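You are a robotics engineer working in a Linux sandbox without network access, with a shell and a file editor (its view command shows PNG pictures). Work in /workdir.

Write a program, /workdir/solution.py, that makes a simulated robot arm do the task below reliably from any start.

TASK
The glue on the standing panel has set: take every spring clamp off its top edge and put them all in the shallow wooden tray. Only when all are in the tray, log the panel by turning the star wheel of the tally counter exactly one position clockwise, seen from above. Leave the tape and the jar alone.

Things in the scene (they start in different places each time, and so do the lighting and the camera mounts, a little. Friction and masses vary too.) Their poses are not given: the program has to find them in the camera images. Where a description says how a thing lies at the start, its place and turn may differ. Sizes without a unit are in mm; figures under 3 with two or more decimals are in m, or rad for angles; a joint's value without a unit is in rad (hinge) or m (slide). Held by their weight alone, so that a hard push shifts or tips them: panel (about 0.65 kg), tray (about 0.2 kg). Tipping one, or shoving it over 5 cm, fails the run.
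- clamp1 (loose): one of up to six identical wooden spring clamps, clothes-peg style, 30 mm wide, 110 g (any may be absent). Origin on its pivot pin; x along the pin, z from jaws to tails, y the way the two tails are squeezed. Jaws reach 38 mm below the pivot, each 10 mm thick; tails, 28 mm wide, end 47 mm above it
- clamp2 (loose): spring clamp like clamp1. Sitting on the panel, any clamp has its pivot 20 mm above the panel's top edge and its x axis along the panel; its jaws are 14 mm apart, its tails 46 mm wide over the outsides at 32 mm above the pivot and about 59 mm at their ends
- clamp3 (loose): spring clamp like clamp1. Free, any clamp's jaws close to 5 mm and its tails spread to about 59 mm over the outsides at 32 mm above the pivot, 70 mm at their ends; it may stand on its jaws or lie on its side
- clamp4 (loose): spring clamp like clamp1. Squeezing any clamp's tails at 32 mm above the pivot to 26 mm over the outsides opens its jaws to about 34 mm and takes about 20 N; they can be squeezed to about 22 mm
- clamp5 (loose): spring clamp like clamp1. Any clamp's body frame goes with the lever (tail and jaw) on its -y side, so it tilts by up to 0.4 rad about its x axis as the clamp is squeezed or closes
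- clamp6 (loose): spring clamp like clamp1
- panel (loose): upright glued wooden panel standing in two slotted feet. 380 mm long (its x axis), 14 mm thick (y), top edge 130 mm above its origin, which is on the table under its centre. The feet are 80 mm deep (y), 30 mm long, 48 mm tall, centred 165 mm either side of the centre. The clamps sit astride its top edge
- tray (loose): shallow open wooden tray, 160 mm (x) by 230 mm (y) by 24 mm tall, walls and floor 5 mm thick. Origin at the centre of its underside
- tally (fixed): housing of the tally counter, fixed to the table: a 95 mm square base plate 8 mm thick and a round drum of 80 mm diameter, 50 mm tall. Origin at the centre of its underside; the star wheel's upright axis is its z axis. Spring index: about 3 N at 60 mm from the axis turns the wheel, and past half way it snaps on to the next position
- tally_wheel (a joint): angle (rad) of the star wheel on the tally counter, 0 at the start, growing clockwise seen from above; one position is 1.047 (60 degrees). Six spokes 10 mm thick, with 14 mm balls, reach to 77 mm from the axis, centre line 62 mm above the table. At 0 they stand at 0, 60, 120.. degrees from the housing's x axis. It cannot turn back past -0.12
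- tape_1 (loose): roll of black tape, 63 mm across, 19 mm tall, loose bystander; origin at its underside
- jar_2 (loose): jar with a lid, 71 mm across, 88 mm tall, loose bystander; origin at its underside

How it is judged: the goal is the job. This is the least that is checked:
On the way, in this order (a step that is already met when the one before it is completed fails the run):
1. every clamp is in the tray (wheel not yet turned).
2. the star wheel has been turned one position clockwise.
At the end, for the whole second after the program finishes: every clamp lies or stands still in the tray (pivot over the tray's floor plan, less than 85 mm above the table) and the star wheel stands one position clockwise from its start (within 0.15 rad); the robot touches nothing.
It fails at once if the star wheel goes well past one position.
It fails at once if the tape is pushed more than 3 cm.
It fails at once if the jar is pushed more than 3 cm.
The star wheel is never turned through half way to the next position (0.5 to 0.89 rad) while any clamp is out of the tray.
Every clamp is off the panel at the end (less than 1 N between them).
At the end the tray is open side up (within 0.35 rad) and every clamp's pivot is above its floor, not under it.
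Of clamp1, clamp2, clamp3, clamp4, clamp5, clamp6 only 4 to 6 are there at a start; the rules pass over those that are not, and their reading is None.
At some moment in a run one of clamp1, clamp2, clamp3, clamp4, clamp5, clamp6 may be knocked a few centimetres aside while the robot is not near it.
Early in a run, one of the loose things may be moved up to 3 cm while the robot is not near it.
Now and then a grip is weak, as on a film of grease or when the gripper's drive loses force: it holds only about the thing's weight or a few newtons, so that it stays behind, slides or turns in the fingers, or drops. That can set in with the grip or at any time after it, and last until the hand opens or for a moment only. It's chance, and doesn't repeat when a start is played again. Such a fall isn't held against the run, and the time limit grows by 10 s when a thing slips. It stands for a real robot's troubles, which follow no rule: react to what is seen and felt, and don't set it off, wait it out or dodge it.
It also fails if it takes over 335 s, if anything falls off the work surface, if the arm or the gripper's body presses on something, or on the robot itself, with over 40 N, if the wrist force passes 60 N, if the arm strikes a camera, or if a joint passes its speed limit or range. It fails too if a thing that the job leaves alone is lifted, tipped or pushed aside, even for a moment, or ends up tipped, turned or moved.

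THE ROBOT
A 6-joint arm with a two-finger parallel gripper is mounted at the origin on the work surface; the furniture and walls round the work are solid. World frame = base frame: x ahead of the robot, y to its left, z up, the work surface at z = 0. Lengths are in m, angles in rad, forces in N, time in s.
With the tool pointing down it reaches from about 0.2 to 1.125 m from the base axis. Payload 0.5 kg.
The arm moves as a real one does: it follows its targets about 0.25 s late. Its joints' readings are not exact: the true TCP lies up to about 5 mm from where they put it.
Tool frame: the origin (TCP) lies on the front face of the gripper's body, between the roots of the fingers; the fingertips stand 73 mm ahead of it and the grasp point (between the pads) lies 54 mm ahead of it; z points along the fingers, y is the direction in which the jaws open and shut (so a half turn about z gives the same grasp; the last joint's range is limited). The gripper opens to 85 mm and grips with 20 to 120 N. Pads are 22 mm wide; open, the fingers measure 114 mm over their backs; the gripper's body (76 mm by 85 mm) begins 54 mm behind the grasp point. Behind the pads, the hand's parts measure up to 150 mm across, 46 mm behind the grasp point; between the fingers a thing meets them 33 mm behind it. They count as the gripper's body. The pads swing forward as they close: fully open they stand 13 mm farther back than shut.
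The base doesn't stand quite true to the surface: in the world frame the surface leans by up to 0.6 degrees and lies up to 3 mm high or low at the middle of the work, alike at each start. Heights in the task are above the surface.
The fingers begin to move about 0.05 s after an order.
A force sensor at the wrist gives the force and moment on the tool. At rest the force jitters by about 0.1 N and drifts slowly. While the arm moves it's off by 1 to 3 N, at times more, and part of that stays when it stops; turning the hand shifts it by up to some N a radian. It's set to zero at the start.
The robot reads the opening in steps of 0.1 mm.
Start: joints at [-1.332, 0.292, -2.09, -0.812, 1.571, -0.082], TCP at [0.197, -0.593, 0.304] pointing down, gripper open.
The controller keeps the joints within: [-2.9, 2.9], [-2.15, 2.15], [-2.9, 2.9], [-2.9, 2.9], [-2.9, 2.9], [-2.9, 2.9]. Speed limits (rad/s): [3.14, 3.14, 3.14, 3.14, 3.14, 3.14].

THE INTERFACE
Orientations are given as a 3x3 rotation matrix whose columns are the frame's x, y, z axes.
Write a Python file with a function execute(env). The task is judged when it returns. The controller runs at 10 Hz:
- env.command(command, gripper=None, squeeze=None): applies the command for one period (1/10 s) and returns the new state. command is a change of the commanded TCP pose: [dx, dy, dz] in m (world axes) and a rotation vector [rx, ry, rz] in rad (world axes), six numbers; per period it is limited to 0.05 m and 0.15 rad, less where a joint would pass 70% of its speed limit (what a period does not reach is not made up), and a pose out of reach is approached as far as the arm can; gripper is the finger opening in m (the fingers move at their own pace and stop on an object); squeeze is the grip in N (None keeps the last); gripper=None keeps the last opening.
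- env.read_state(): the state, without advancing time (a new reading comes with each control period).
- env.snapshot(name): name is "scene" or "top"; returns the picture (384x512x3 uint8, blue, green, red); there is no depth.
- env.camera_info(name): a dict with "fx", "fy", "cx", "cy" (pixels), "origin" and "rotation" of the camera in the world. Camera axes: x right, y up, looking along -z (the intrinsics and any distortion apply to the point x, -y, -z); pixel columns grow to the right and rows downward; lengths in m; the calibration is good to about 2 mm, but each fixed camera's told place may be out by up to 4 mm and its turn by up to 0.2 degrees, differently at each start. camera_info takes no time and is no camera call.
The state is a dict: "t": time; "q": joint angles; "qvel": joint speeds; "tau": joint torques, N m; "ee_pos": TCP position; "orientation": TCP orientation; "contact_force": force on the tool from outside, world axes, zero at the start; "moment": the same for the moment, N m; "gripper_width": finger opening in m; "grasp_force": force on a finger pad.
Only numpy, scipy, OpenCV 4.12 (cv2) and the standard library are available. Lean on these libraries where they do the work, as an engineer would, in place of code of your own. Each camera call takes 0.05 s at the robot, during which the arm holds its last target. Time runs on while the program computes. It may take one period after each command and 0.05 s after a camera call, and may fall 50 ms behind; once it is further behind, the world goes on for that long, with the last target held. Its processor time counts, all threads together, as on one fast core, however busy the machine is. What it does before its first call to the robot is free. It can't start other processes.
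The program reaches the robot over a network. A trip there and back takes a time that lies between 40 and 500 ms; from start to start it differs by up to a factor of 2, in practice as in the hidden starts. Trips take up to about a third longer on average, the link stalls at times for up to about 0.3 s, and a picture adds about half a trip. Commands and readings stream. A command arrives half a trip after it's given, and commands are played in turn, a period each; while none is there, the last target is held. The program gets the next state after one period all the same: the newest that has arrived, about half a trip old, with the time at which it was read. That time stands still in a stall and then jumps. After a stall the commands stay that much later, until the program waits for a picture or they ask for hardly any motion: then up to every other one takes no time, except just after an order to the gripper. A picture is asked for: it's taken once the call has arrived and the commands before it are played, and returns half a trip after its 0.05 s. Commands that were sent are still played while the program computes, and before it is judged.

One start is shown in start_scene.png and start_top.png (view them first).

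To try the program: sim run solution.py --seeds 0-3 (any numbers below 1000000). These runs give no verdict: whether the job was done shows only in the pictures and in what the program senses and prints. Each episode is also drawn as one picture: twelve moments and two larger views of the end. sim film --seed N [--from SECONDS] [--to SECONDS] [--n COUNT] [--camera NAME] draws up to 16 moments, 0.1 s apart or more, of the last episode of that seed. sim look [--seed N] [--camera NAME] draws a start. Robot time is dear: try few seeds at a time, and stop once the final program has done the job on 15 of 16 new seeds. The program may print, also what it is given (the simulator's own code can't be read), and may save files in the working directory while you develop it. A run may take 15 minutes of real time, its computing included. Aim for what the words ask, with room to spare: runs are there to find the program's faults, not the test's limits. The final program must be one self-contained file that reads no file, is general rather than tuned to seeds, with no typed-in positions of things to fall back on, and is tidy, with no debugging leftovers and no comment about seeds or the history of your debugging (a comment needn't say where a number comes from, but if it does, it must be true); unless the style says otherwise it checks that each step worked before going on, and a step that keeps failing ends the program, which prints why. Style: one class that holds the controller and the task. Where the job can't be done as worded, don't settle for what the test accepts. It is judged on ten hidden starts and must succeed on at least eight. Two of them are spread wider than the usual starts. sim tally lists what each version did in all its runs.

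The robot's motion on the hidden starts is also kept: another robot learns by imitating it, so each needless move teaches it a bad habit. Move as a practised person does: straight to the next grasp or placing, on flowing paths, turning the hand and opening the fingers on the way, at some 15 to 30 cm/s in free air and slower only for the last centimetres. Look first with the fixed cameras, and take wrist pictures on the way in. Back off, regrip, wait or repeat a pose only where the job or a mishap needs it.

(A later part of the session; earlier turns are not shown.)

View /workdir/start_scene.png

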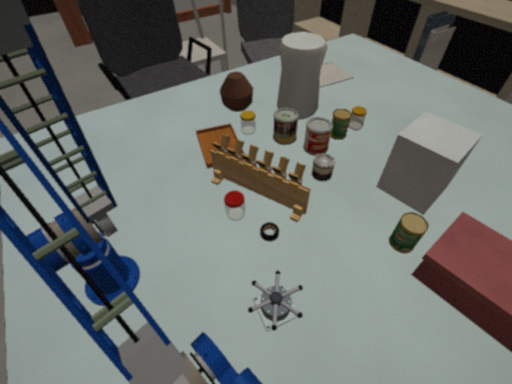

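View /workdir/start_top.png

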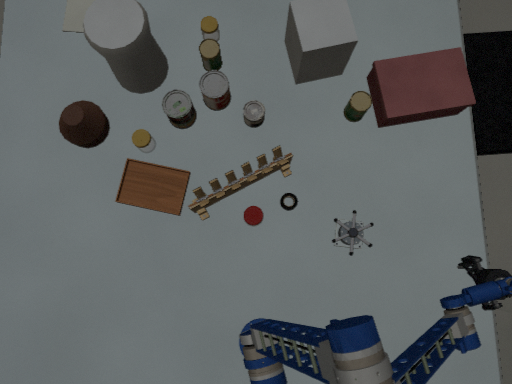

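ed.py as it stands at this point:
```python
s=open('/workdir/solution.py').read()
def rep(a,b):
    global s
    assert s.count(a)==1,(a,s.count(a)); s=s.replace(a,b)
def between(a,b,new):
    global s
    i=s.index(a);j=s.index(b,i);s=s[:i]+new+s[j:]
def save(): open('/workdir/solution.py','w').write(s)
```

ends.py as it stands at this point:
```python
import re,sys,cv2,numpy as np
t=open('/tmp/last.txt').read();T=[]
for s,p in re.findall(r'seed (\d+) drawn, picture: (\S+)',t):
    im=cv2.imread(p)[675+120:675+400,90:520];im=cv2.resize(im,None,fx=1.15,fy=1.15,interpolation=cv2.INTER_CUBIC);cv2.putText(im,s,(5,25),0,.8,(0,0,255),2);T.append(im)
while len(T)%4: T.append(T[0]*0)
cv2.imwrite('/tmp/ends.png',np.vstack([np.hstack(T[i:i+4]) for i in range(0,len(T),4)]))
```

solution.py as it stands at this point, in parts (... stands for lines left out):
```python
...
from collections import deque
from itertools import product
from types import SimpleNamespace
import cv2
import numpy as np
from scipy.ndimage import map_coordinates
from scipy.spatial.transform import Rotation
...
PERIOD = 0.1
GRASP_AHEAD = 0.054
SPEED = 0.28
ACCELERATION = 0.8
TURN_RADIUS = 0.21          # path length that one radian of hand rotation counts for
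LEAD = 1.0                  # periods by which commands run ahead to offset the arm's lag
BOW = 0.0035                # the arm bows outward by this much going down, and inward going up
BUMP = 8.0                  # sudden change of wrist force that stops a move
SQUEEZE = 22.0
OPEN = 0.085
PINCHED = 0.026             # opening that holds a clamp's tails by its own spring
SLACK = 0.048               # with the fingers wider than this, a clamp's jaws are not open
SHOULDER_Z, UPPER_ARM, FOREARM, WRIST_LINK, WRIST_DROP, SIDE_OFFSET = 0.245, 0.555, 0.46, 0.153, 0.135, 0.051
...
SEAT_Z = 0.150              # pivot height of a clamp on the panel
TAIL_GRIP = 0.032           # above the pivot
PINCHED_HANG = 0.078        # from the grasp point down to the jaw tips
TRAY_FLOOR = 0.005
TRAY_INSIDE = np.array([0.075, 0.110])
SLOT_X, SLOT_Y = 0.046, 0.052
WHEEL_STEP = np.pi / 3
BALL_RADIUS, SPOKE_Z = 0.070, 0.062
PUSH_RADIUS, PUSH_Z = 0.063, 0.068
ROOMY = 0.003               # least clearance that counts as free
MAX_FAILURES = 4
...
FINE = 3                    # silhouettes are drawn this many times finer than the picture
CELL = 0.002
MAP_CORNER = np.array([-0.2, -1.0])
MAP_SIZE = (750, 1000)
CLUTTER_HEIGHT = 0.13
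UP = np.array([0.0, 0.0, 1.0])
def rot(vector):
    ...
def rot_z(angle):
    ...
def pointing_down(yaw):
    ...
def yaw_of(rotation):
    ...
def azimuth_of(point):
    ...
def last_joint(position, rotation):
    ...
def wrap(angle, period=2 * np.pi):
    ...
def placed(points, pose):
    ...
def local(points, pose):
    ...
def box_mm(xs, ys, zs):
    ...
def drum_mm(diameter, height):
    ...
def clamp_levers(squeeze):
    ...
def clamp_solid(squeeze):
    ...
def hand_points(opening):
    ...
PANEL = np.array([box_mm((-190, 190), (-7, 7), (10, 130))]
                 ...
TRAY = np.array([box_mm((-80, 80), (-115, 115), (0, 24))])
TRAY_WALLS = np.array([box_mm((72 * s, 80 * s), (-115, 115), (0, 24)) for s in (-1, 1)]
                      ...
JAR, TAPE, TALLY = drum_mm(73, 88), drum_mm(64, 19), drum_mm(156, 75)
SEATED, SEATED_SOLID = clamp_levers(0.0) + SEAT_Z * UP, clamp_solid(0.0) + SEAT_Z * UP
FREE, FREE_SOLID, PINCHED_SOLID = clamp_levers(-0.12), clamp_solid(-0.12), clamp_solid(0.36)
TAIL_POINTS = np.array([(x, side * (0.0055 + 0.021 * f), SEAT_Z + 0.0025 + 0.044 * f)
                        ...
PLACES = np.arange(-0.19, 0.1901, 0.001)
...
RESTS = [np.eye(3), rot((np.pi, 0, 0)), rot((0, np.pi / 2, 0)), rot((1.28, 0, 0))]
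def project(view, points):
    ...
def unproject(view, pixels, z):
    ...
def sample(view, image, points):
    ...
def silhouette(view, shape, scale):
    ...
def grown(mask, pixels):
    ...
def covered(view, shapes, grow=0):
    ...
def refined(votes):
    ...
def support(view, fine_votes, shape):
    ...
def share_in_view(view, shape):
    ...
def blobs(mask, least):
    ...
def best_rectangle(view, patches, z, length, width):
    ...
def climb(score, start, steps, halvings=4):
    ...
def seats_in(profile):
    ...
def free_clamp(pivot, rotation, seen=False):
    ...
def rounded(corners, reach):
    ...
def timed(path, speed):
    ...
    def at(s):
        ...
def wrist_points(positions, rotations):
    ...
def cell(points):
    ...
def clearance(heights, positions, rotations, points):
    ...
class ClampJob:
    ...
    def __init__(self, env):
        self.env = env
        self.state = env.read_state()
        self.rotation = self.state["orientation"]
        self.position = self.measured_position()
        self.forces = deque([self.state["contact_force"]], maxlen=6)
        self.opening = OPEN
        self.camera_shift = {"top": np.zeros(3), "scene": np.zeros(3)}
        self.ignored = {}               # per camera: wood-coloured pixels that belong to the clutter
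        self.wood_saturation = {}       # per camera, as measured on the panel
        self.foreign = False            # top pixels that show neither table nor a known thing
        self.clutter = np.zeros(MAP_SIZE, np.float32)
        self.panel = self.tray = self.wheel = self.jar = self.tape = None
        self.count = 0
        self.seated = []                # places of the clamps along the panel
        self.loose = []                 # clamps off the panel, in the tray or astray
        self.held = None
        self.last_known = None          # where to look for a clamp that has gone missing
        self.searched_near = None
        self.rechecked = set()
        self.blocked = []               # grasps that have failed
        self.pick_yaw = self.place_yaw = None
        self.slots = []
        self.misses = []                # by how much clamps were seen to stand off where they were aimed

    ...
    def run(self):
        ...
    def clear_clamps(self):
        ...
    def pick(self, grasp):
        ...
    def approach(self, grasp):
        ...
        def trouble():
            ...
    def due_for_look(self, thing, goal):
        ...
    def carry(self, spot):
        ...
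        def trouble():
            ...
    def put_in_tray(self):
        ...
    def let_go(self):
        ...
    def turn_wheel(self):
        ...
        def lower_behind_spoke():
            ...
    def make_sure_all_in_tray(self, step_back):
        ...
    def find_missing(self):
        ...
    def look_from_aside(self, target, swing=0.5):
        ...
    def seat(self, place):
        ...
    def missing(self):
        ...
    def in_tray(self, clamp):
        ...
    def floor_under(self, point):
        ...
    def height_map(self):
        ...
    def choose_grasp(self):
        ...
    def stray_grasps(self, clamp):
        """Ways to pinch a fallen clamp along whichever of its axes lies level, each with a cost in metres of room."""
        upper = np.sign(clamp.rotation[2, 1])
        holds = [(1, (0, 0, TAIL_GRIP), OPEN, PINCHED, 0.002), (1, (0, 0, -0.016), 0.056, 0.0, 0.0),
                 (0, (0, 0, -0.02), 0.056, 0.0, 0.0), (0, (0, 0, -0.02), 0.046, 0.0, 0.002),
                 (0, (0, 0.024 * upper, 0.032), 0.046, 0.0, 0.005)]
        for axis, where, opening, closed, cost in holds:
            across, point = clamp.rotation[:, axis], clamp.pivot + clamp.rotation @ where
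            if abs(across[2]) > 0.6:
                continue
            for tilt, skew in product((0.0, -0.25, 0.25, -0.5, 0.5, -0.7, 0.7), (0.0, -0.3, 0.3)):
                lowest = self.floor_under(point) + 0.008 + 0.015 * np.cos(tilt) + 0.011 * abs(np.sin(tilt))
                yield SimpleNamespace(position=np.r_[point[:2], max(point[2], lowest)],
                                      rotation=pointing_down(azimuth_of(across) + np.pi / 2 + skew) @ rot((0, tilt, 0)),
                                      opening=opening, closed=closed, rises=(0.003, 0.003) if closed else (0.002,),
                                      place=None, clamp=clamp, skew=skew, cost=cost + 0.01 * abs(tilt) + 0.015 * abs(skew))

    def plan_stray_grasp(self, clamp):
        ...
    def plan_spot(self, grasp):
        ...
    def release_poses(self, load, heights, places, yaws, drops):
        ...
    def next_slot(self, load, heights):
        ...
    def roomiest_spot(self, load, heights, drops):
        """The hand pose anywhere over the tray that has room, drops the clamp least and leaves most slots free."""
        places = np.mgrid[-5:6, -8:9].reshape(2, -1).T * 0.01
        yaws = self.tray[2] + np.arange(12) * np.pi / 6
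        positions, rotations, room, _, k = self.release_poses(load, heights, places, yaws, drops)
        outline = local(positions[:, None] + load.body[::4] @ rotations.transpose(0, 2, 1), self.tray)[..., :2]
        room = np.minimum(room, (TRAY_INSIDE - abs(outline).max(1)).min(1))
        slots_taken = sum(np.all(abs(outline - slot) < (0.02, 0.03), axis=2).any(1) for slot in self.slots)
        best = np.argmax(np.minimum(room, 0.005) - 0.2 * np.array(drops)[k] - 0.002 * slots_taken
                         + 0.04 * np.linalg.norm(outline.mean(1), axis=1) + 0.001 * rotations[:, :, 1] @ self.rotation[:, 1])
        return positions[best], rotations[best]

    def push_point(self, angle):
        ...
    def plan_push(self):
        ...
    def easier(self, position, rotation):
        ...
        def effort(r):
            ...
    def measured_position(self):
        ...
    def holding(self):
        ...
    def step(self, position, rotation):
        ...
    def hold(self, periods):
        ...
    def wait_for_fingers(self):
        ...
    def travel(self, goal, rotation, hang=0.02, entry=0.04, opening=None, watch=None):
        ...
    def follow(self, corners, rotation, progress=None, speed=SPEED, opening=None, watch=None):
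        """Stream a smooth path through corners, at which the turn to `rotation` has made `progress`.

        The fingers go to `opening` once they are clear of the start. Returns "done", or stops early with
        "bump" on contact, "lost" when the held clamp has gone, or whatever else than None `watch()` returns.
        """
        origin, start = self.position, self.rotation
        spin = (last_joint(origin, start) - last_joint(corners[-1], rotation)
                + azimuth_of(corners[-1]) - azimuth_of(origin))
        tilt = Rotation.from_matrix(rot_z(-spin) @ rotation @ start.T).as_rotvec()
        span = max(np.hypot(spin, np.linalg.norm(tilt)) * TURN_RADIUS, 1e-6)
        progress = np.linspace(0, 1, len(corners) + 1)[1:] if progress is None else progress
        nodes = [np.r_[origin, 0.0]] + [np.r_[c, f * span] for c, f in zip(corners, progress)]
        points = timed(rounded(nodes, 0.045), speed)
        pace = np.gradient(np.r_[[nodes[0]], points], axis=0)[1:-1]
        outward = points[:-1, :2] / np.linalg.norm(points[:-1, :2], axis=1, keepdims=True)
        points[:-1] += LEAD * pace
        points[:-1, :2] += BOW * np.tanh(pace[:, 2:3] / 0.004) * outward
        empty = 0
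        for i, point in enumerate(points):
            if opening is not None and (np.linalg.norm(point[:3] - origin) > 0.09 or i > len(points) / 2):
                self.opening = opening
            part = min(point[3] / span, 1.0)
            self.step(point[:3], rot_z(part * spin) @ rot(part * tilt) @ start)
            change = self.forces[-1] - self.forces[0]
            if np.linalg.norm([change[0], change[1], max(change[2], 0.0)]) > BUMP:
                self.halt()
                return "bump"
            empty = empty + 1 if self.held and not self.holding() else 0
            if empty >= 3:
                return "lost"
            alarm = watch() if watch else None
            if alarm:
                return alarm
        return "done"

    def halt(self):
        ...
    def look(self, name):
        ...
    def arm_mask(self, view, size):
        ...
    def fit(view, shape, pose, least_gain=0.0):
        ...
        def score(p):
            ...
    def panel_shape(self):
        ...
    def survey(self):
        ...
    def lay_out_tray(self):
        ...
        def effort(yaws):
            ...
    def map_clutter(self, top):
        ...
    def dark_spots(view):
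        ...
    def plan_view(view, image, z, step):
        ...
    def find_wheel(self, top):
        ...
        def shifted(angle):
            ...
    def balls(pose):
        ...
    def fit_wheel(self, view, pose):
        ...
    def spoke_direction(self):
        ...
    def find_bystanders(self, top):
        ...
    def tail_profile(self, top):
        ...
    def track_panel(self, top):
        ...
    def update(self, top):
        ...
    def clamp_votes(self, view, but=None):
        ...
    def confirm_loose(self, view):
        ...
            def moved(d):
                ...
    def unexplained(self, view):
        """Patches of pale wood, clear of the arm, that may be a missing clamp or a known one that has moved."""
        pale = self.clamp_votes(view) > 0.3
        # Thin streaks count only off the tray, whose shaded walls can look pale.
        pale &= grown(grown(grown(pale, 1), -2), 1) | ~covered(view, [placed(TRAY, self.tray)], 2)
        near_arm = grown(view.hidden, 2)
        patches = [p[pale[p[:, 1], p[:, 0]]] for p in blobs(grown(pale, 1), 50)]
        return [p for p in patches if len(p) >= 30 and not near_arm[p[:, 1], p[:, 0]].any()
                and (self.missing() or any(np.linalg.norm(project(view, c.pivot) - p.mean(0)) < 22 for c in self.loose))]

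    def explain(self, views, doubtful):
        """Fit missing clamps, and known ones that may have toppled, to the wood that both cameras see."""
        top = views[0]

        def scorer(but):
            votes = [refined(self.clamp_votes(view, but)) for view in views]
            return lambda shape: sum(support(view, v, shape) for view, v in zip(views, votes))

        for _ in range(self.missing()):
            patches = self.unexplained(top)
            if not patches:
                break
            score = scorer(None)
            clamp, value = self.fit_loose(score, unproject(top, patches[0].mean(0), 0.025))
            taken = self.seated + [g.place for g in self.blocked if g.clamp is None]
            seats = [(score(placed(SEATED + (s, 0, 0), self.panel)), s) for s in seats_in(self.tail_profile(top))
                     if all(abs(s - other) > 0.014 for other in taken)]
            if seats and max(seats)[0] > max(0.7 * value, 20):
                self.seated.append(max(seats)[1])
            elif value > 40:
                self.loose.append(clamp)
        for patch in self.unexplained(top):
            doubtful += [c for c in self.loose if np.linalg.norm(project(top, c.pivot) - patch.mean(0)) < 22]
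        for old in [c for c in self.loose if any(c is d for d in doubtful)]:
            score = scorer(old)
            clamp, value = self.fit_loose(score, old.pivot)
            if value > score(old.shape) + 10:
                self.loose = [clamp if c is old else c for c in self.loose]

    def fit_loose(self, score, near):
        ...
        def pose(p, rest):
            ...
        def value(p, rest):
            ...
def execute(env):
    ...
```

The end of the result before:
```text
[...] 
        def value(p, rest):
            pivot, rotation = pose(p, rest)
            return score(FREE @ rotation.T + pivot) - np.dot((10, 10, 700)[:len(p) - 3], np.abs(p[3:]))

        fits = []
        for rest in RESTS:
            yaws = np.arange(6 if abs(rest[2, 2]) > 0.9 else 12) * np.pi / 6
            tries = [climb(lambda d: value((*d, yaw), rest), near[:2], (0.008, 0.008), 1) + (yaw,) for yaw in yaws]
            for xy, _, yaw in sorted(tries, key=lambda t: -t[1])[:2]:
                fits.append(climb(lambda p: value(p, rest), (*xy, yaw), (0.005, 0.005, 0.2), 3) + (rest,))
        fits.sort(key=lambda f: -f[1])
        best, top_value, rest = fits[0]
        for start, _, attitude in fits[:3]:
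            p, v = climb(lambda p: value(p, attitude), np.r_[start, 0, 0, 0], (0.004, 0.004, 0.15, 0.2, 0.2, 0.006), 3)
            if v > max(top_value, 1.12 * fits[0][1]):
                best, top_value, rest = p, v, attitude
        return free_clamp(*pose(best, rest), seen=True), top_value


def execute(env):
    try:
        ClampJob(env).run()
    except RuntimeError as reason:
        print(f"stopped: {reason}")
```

```bash
cd /workdir; python3 - <<'E'
from ed import *
rep("""            taken = self.seated + [g.place for g in self.blocked if g.clamp is None]
""","""            # A clamp lying behind the panel can pass for a seated one, until grasps there have come up empty.
            failed = np.array([g.place for g in self.blocked if g.clamp is None])
""")
rep("if all(abs(s - other) > 0.014 for other in taken)]","if all(abs(s - other) > 0.02 for other in self.seated) and np.sum(abs(failed - s) < 0.014) < 2]")
rep("""place=None, clamp=clamp, skew=skew, cost=cost + 0.01""","""place=None, clamp=clamp, skew=skew,
                                      cost=cost + 0.01""")
rep("""axis=1) + 0.001 * rotations[:, :, 1]""","""axis=1)
                         + 0.001 * rotations[:, :, 1]""")
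rep("""        return [p for p in patches if len(p) >= 30 and not near_arm[p[:, 1], p[:, 0]].any()
                and (self.missing() or any(np.linalg.norm(project(view, c.pivot) - p.mean(0)) < 22 for c in self.loose))]
""","""        return [p for p in patches if len(p) >= 30 and not near_arm[p[:, 1], p[:, 0]].any()
                and (self.missing() or self.loose_near(view, p))]

    def loose_near(self, view, patch):
        return [c for c in self.loose if np.linalg.norm(project(view, c.pivot) - patch.mean(0)) < 22]
""")
rep("doubtful += [c for c in self.loose if np.linalg.norm(project(top, c.pivot) - patch.mean(0)) < 22]","doubtful += self.loose_near(top, patch)")
rep("        self.searched_near = None\n        self.rechecked = set()\n","        self.searched_near = None       # the last such place that has been looked at\n        self.rechecked = set()          # things that have had their picture on the first approach\n")
rep("or whatever else than None `watch()` returns.","or with whatever alarm `watch()` raises.".replace("raises","returns"))
save()
E
grep -oE "^ *def \w+" solution.py | sort | uniq -d; awk 'length>120{print FNR": "length}' solution.py; wc solution.py; grep -c '^$' solution.py
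sim run solution.py --seeds 200-207 | tee /tmp/last.txt; python3 ends.py
```

View /tmp/ends.png

```text
        def effort
        def trouble
 1152  7187 61171 solution.py
164
seed 200: ran (38.9 s, 0.17 s of it while the program computed)
  peaks (forces smoothed over 0.04 s; joint_speed as a share of its limit): {'wrist_N': 3.09, 'joint_speed': 0.36}
  printed:
    done: 4 clamps in the tray, wheel turned one position
seed 201: ran (48.03 s, 0.16 s of it while the program computed)
  peaks (forces smoothed over 0.04 s; joint_speed as a share of its limit): {'wrist_N': 3.41, 'joint_speed': 0.27}
  printed:
    done: 5 clamps in the tray, wheel turned one position
seed 202: ran (44.56 s, 0.27 s of it while the program computed)
  peaks (forces smoothed over 0.04 s; joint_speed as a share of its limit): {'wrist_N': 3.87, 'joint_speed': 0.26}
  printed:
    done: 5 clamps in the tray, wheel turned one position
seed 203: ran (54.78 s, 0.29 s of it while the program computed)
  peaks (forces smoothed over 0.04 s; joint_speed as a share of its limit): {'wrist_N': 3.45, 'joint_speed': 0.39}
  printed:
    done: 6 clamps in the tray, wheel turned one position
seed 204: ran (55.73 s, 0.23 s of it while the program computed)
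  peaks (forces smoothed over 0.04 s; joint_speed as a share of its limit): {'wrist_N': 3.08, 'joint_speed': 0.28}
  printed:
    done: 6 clamps in the tray, wheel turned one position
seed 205: ran (38.24 s, 0.16 s of it while the program computed)
  peaks (forces smoothed over 0.04 s; joint_speed as a share of its limit): {'wrist_N': 3.73, 'joint_speed': 0.36}
  printed:
    done: 4 clamps in the tray, wheel turned one position
seed 206: ran (52.71 s, 0.3 s of it while the program computed)
  peaks (forces smoothed over 0.04 s; joint_speed as a share of its limit): {'wrist_N': 3.49, 'joint_speed': 0.28}
  printed:
    done: 6 clamps in the tray, wheel turned one position
seed 207: ran (54.86 s, 0.38 s of it while the program computed)
  peaks (forces smoothed over 0.04 s; joint_speed as a share of its limit): {'wrist_N': 3.85, 'joint_speed': 0.22}
  printed:
    done: 6 clamps in the tray, wheel turned one position
seed 200 drawn, picture: /workdir/pics/film_100_200.png
seed 201 drawn, picture: /workdir/pics/film_100_201.png
seed 202 drawn, picture: /workdir/pics/film_100_202.png
seed 203 drawn, picture: /workdir/pics/film_100_203.png
seed 204 drawn, picture: /workdir/pics/film_100_204.png
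seed 205 drawn, picture: /workdir/pics/film_100_205.png
seed 206 drawn, picture: /workdir/pics/film_100_206.png
seed 207 drawn, picture: /workdir/pics/film_100_207.png
8 run
```

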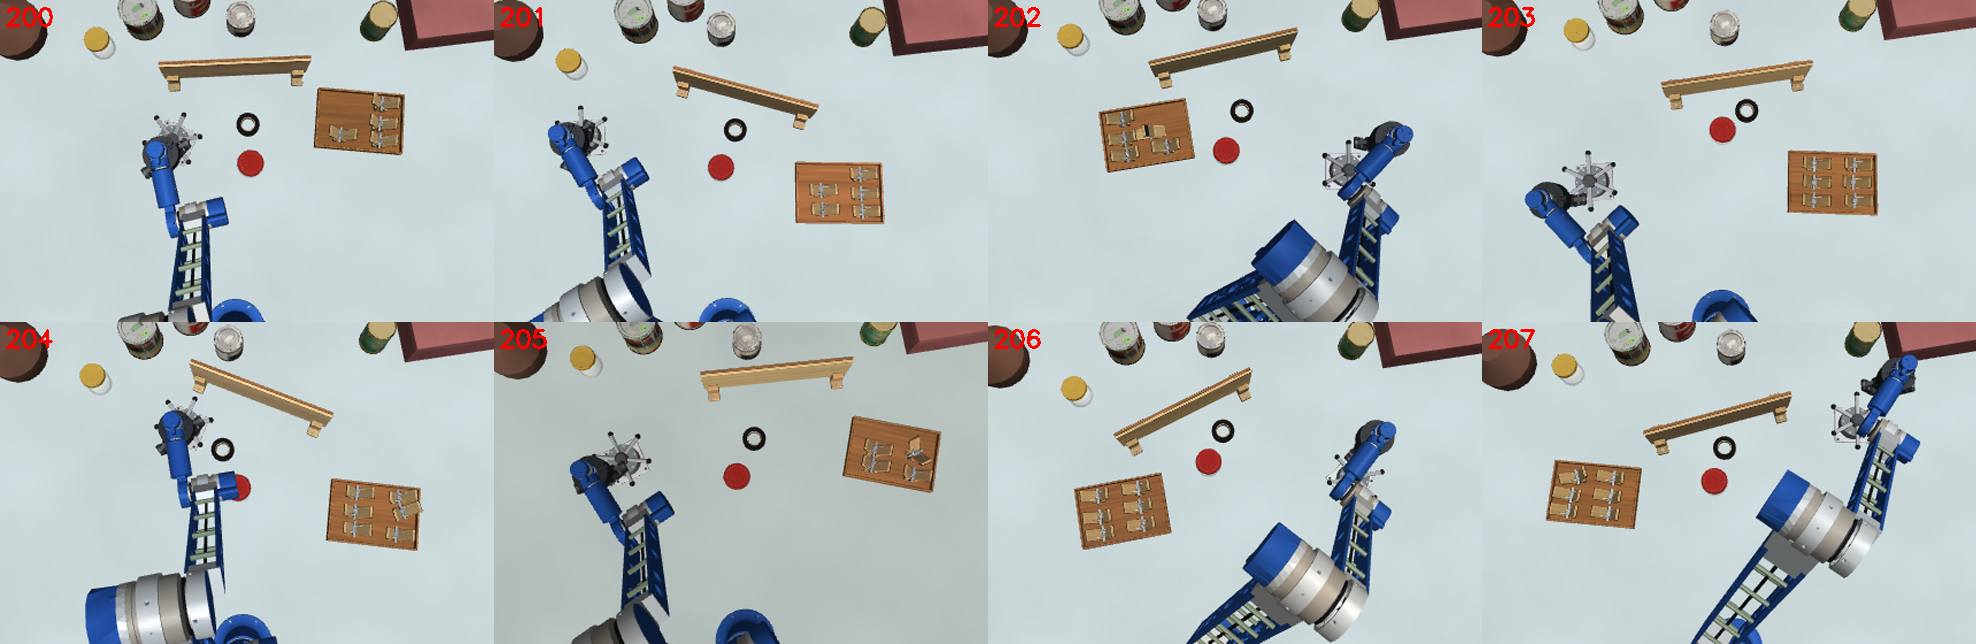

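```bash
cd /workdir; sim run solution.py --seeds 208-215 | tee /tmp/last.txt | grep -v drawn; python3 ends.py; a=$(sim film --seed 203 --from 50.5 --to 53.8 --n 12 --camera top | cut -d' ' -f2); b=$(sim film --seed 202 --from 36.5 --to 44 --n 16 --camera scene| cut -d' ' -f2); python3 - $a $b <<'E'
import cv2,sys,numpy as np
a=cv2.imread(sys.argv[1]);b=cv2.imread(sys.argv[2])
def tiles(im,n,x0,y0,x1,y1,f):
    T=[]
    for i in range(n):
        t=im[i//4*225:i//4*225+225,i%4*300:i%4*300+300];z=cv2.resize(t[y0:y1,x0:x1],None,fx=f,fy=f,interpolation=cv2.INTER_CUBIC);z[:14,:90]=t[:14,:90];T.append(z)
    return T
A=tiles(a,12,60,100,130,170,4);B=tiles(b,16,80,60,150,130,4)+[np.zeros((280,280,3),'u1')]*2
cv2.imwrite('/tmp/a.png',np.vstack([np.hstack((A+B)[i:i+6]) for i in range(0,30,6)]))
E
```

View /tmp/ends.png

View /tmp/a.png

```text
seed 208: ran (36.43 s, 0.17 s of it while the program computed)
  peaks (forces smoothed over 0.04 s; joint_speed as a share of its limit): {'wrist_N': 3.52, 'joint_speed': 0.32}
  printed:
    done: 4 clamps in the tray, wheel turned one position
seed 209: ran (38.24 s, 0.32 s of it while the program computed)
  peaks (forces smoothed over 0.04 s; joint_speed as a share of its limit): {'wrist_N': 4.11, 'joint_speed': 0.32}
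  printed:
    done: 4 clamps in the tray, wheel turned one position
seed 210: ran (53.86 s, 0.28 s of it while the program computed)
  peaks (forces smoothed over 0.04 s; joint_speed as a share of its limit): {'wrist_N': 4.0, 'joint_speed': 0.21}
  printed:
    done: 6 clamps in the tray, wheel turned one position
seed 211: ran (41.08 s, 0.23 s of it while the program computed)
  peaks (forces smoothed over 0.04 s; joint_speed as a share of its limit): {'wrist_N': 3.93, 'joint_speed': 0.26}
  printed:
    done: 4 clamps in the tray, wheel turned one position
seed 212: ran (39.61 s, 0.12 s of it while the program computed)
  peaks (forces smoothed over 0.04 s; joint_speed as a share of its limit): {'wrist_N': 3.68, 'joint_speed': 0.27}
  printed:
    done: 4 clamps in the tray, wheel turned one position
seed 213: ran (38.71 s, 0.22 s of it while the program computed)
  peaks (forces smoothed over 0.04 s; joint_speed as a share of its limit): {'wrist_N': 4.18, 'joint_speed': 0.38}
  printed:
    done: 4 clamps in the tray, wheel turned one position
seed 214: ran (53.78 s, 0.25 s of it while the program computed)
  peaks (forces smoothed over 0.04 s; joint_speed as a share of its limit): {'wrist_N': 3.83, 'joint_speed': 0.29}
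  printed:
    done: 6 clamps in the tray, wheel turned one position
seed 215: ran (45.06 s, 0.15 s of it while the program computed)
  peaks (forces smoothed over 0.04 s; joint_speed as a share of its limit): {'wrist_N': 3.38, 'joint_speed': 0.38}
  printed:
    done: 5 clamps in the tray, wheel turned one position
8 run
```

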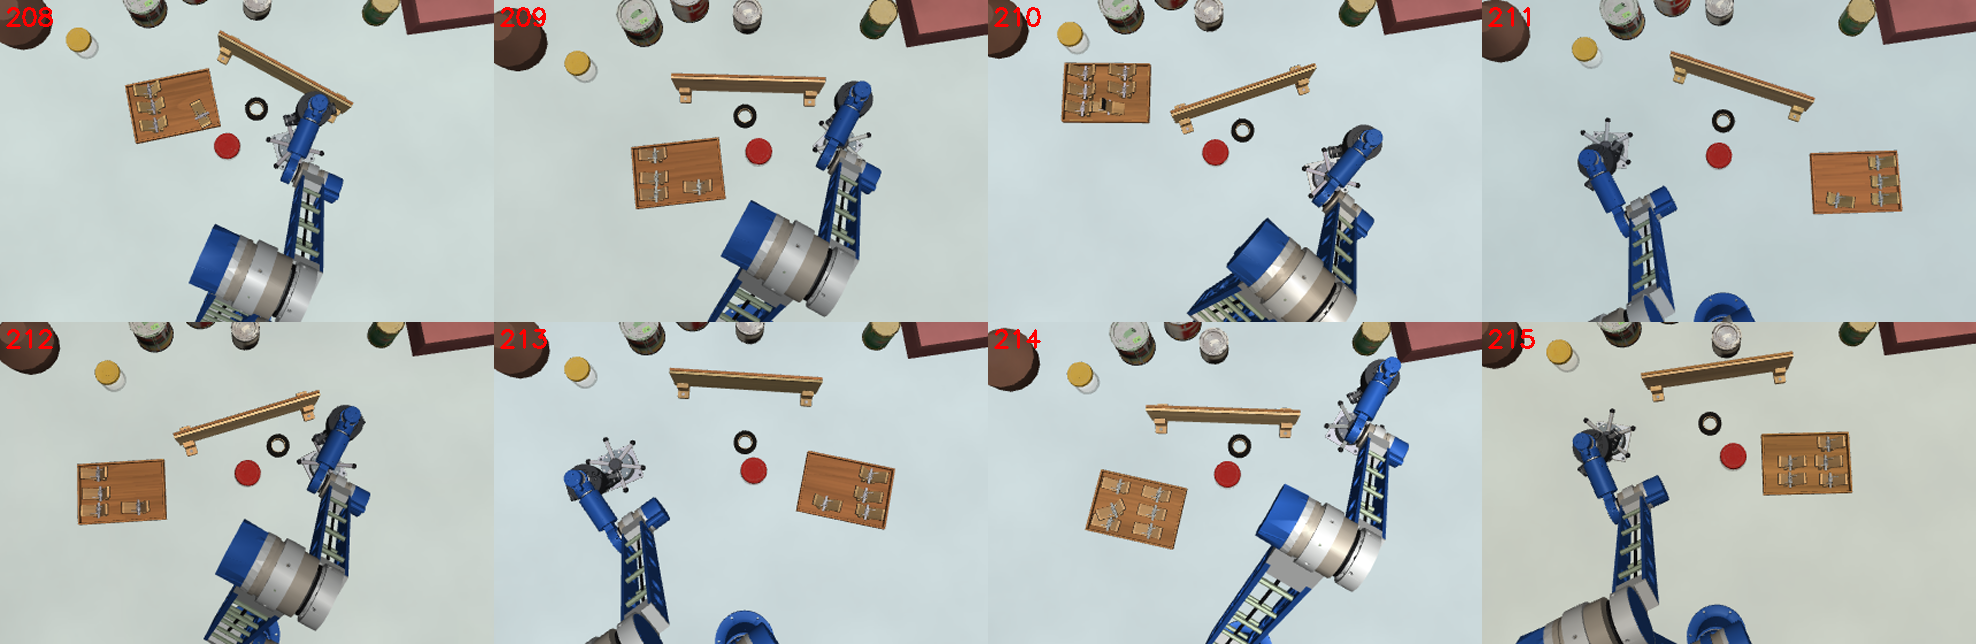

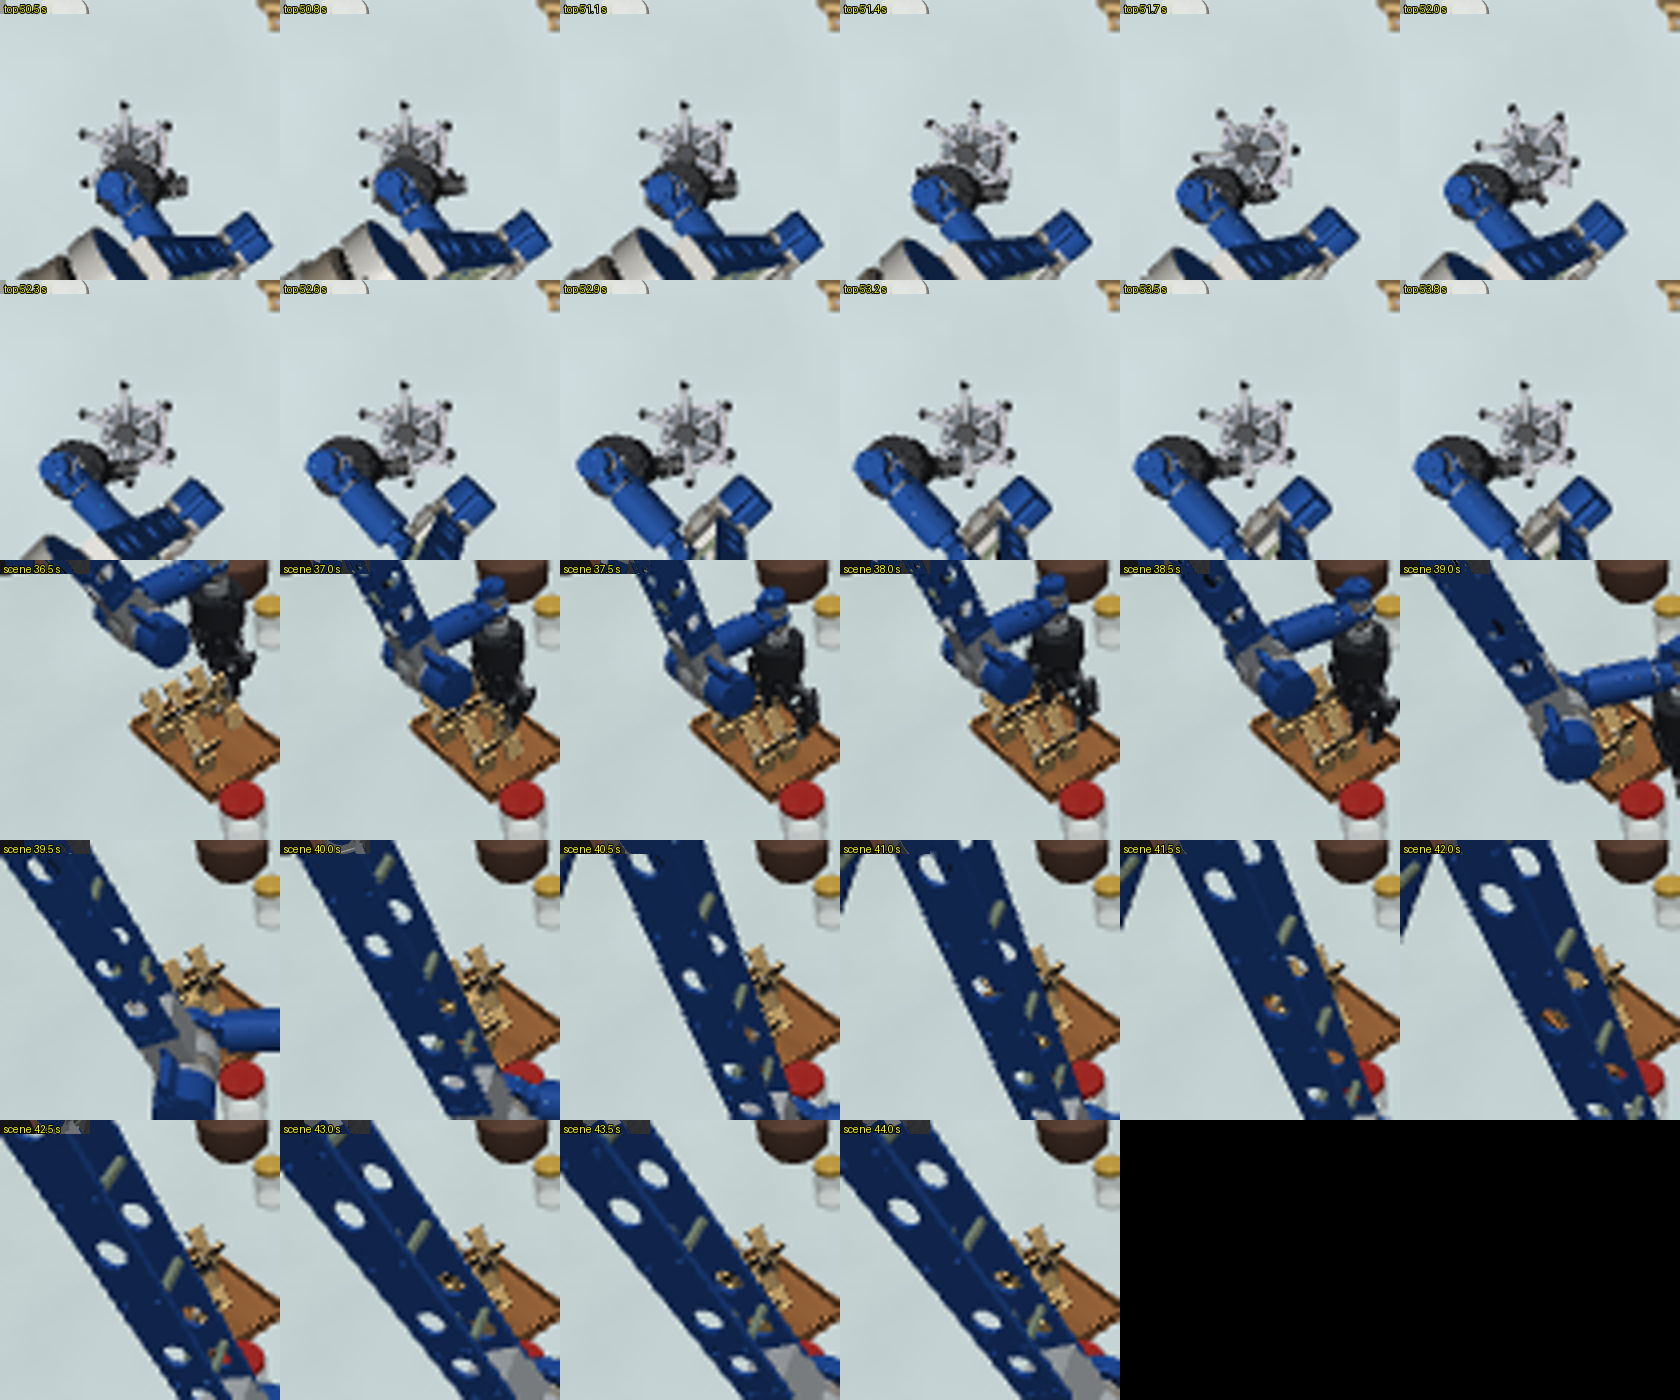

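```bash
cd /workdir; sim tally | tail -5; grep -nE "seed|open\(|pickle|^import|^from|^class" solution.py; rm -rf data dev.py d1.py d2.py v1.py geo.py exp1.py __pycache__; mkdir -p dev; mv $(ls *.py *.sh | grep -v '^solution.py$') dev/; ls
```

```text
version 10, dev.py: 1 runs, on seeds 17; peak wrist force 14 N, highest fall 12 mm, largest shift of a thing to be left alone 2 mm
version 11, dev.py: 1 runs, on seeds 22; peak wrist force 4 N, highest fall 9 mm, largest shift of a thing to be left alone 3 mm
version 12, dev.py: 1 runs, on seeds 17; peak wrist force 4 N, highest fall 12 mm, largest shift of a thing to be left alone 1 mm
version 13, dev.py: 1 runs, on seeds 22; peak wrist force 4 N, highest fall 10 mm, largest shift of a thing to be left alone 2 mm
version 14, solution.py as it stands: 16 runs, on seeds 200-215; peak wrist force 4 N, highest fall 9 mm, largest shift of a thing to be left alone 4 mm
10:from collections import deque
11:from itertools import product
12:from types import SimpleNamespace
14:import cv2
15:import numpy as np
16:from scipy.ndimage import map_coordinates
17:from scipy.spatial.transform import Rotation
319:class ClampJob:
dev
pics
solution.py
start_scene.png
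start_top.png
```

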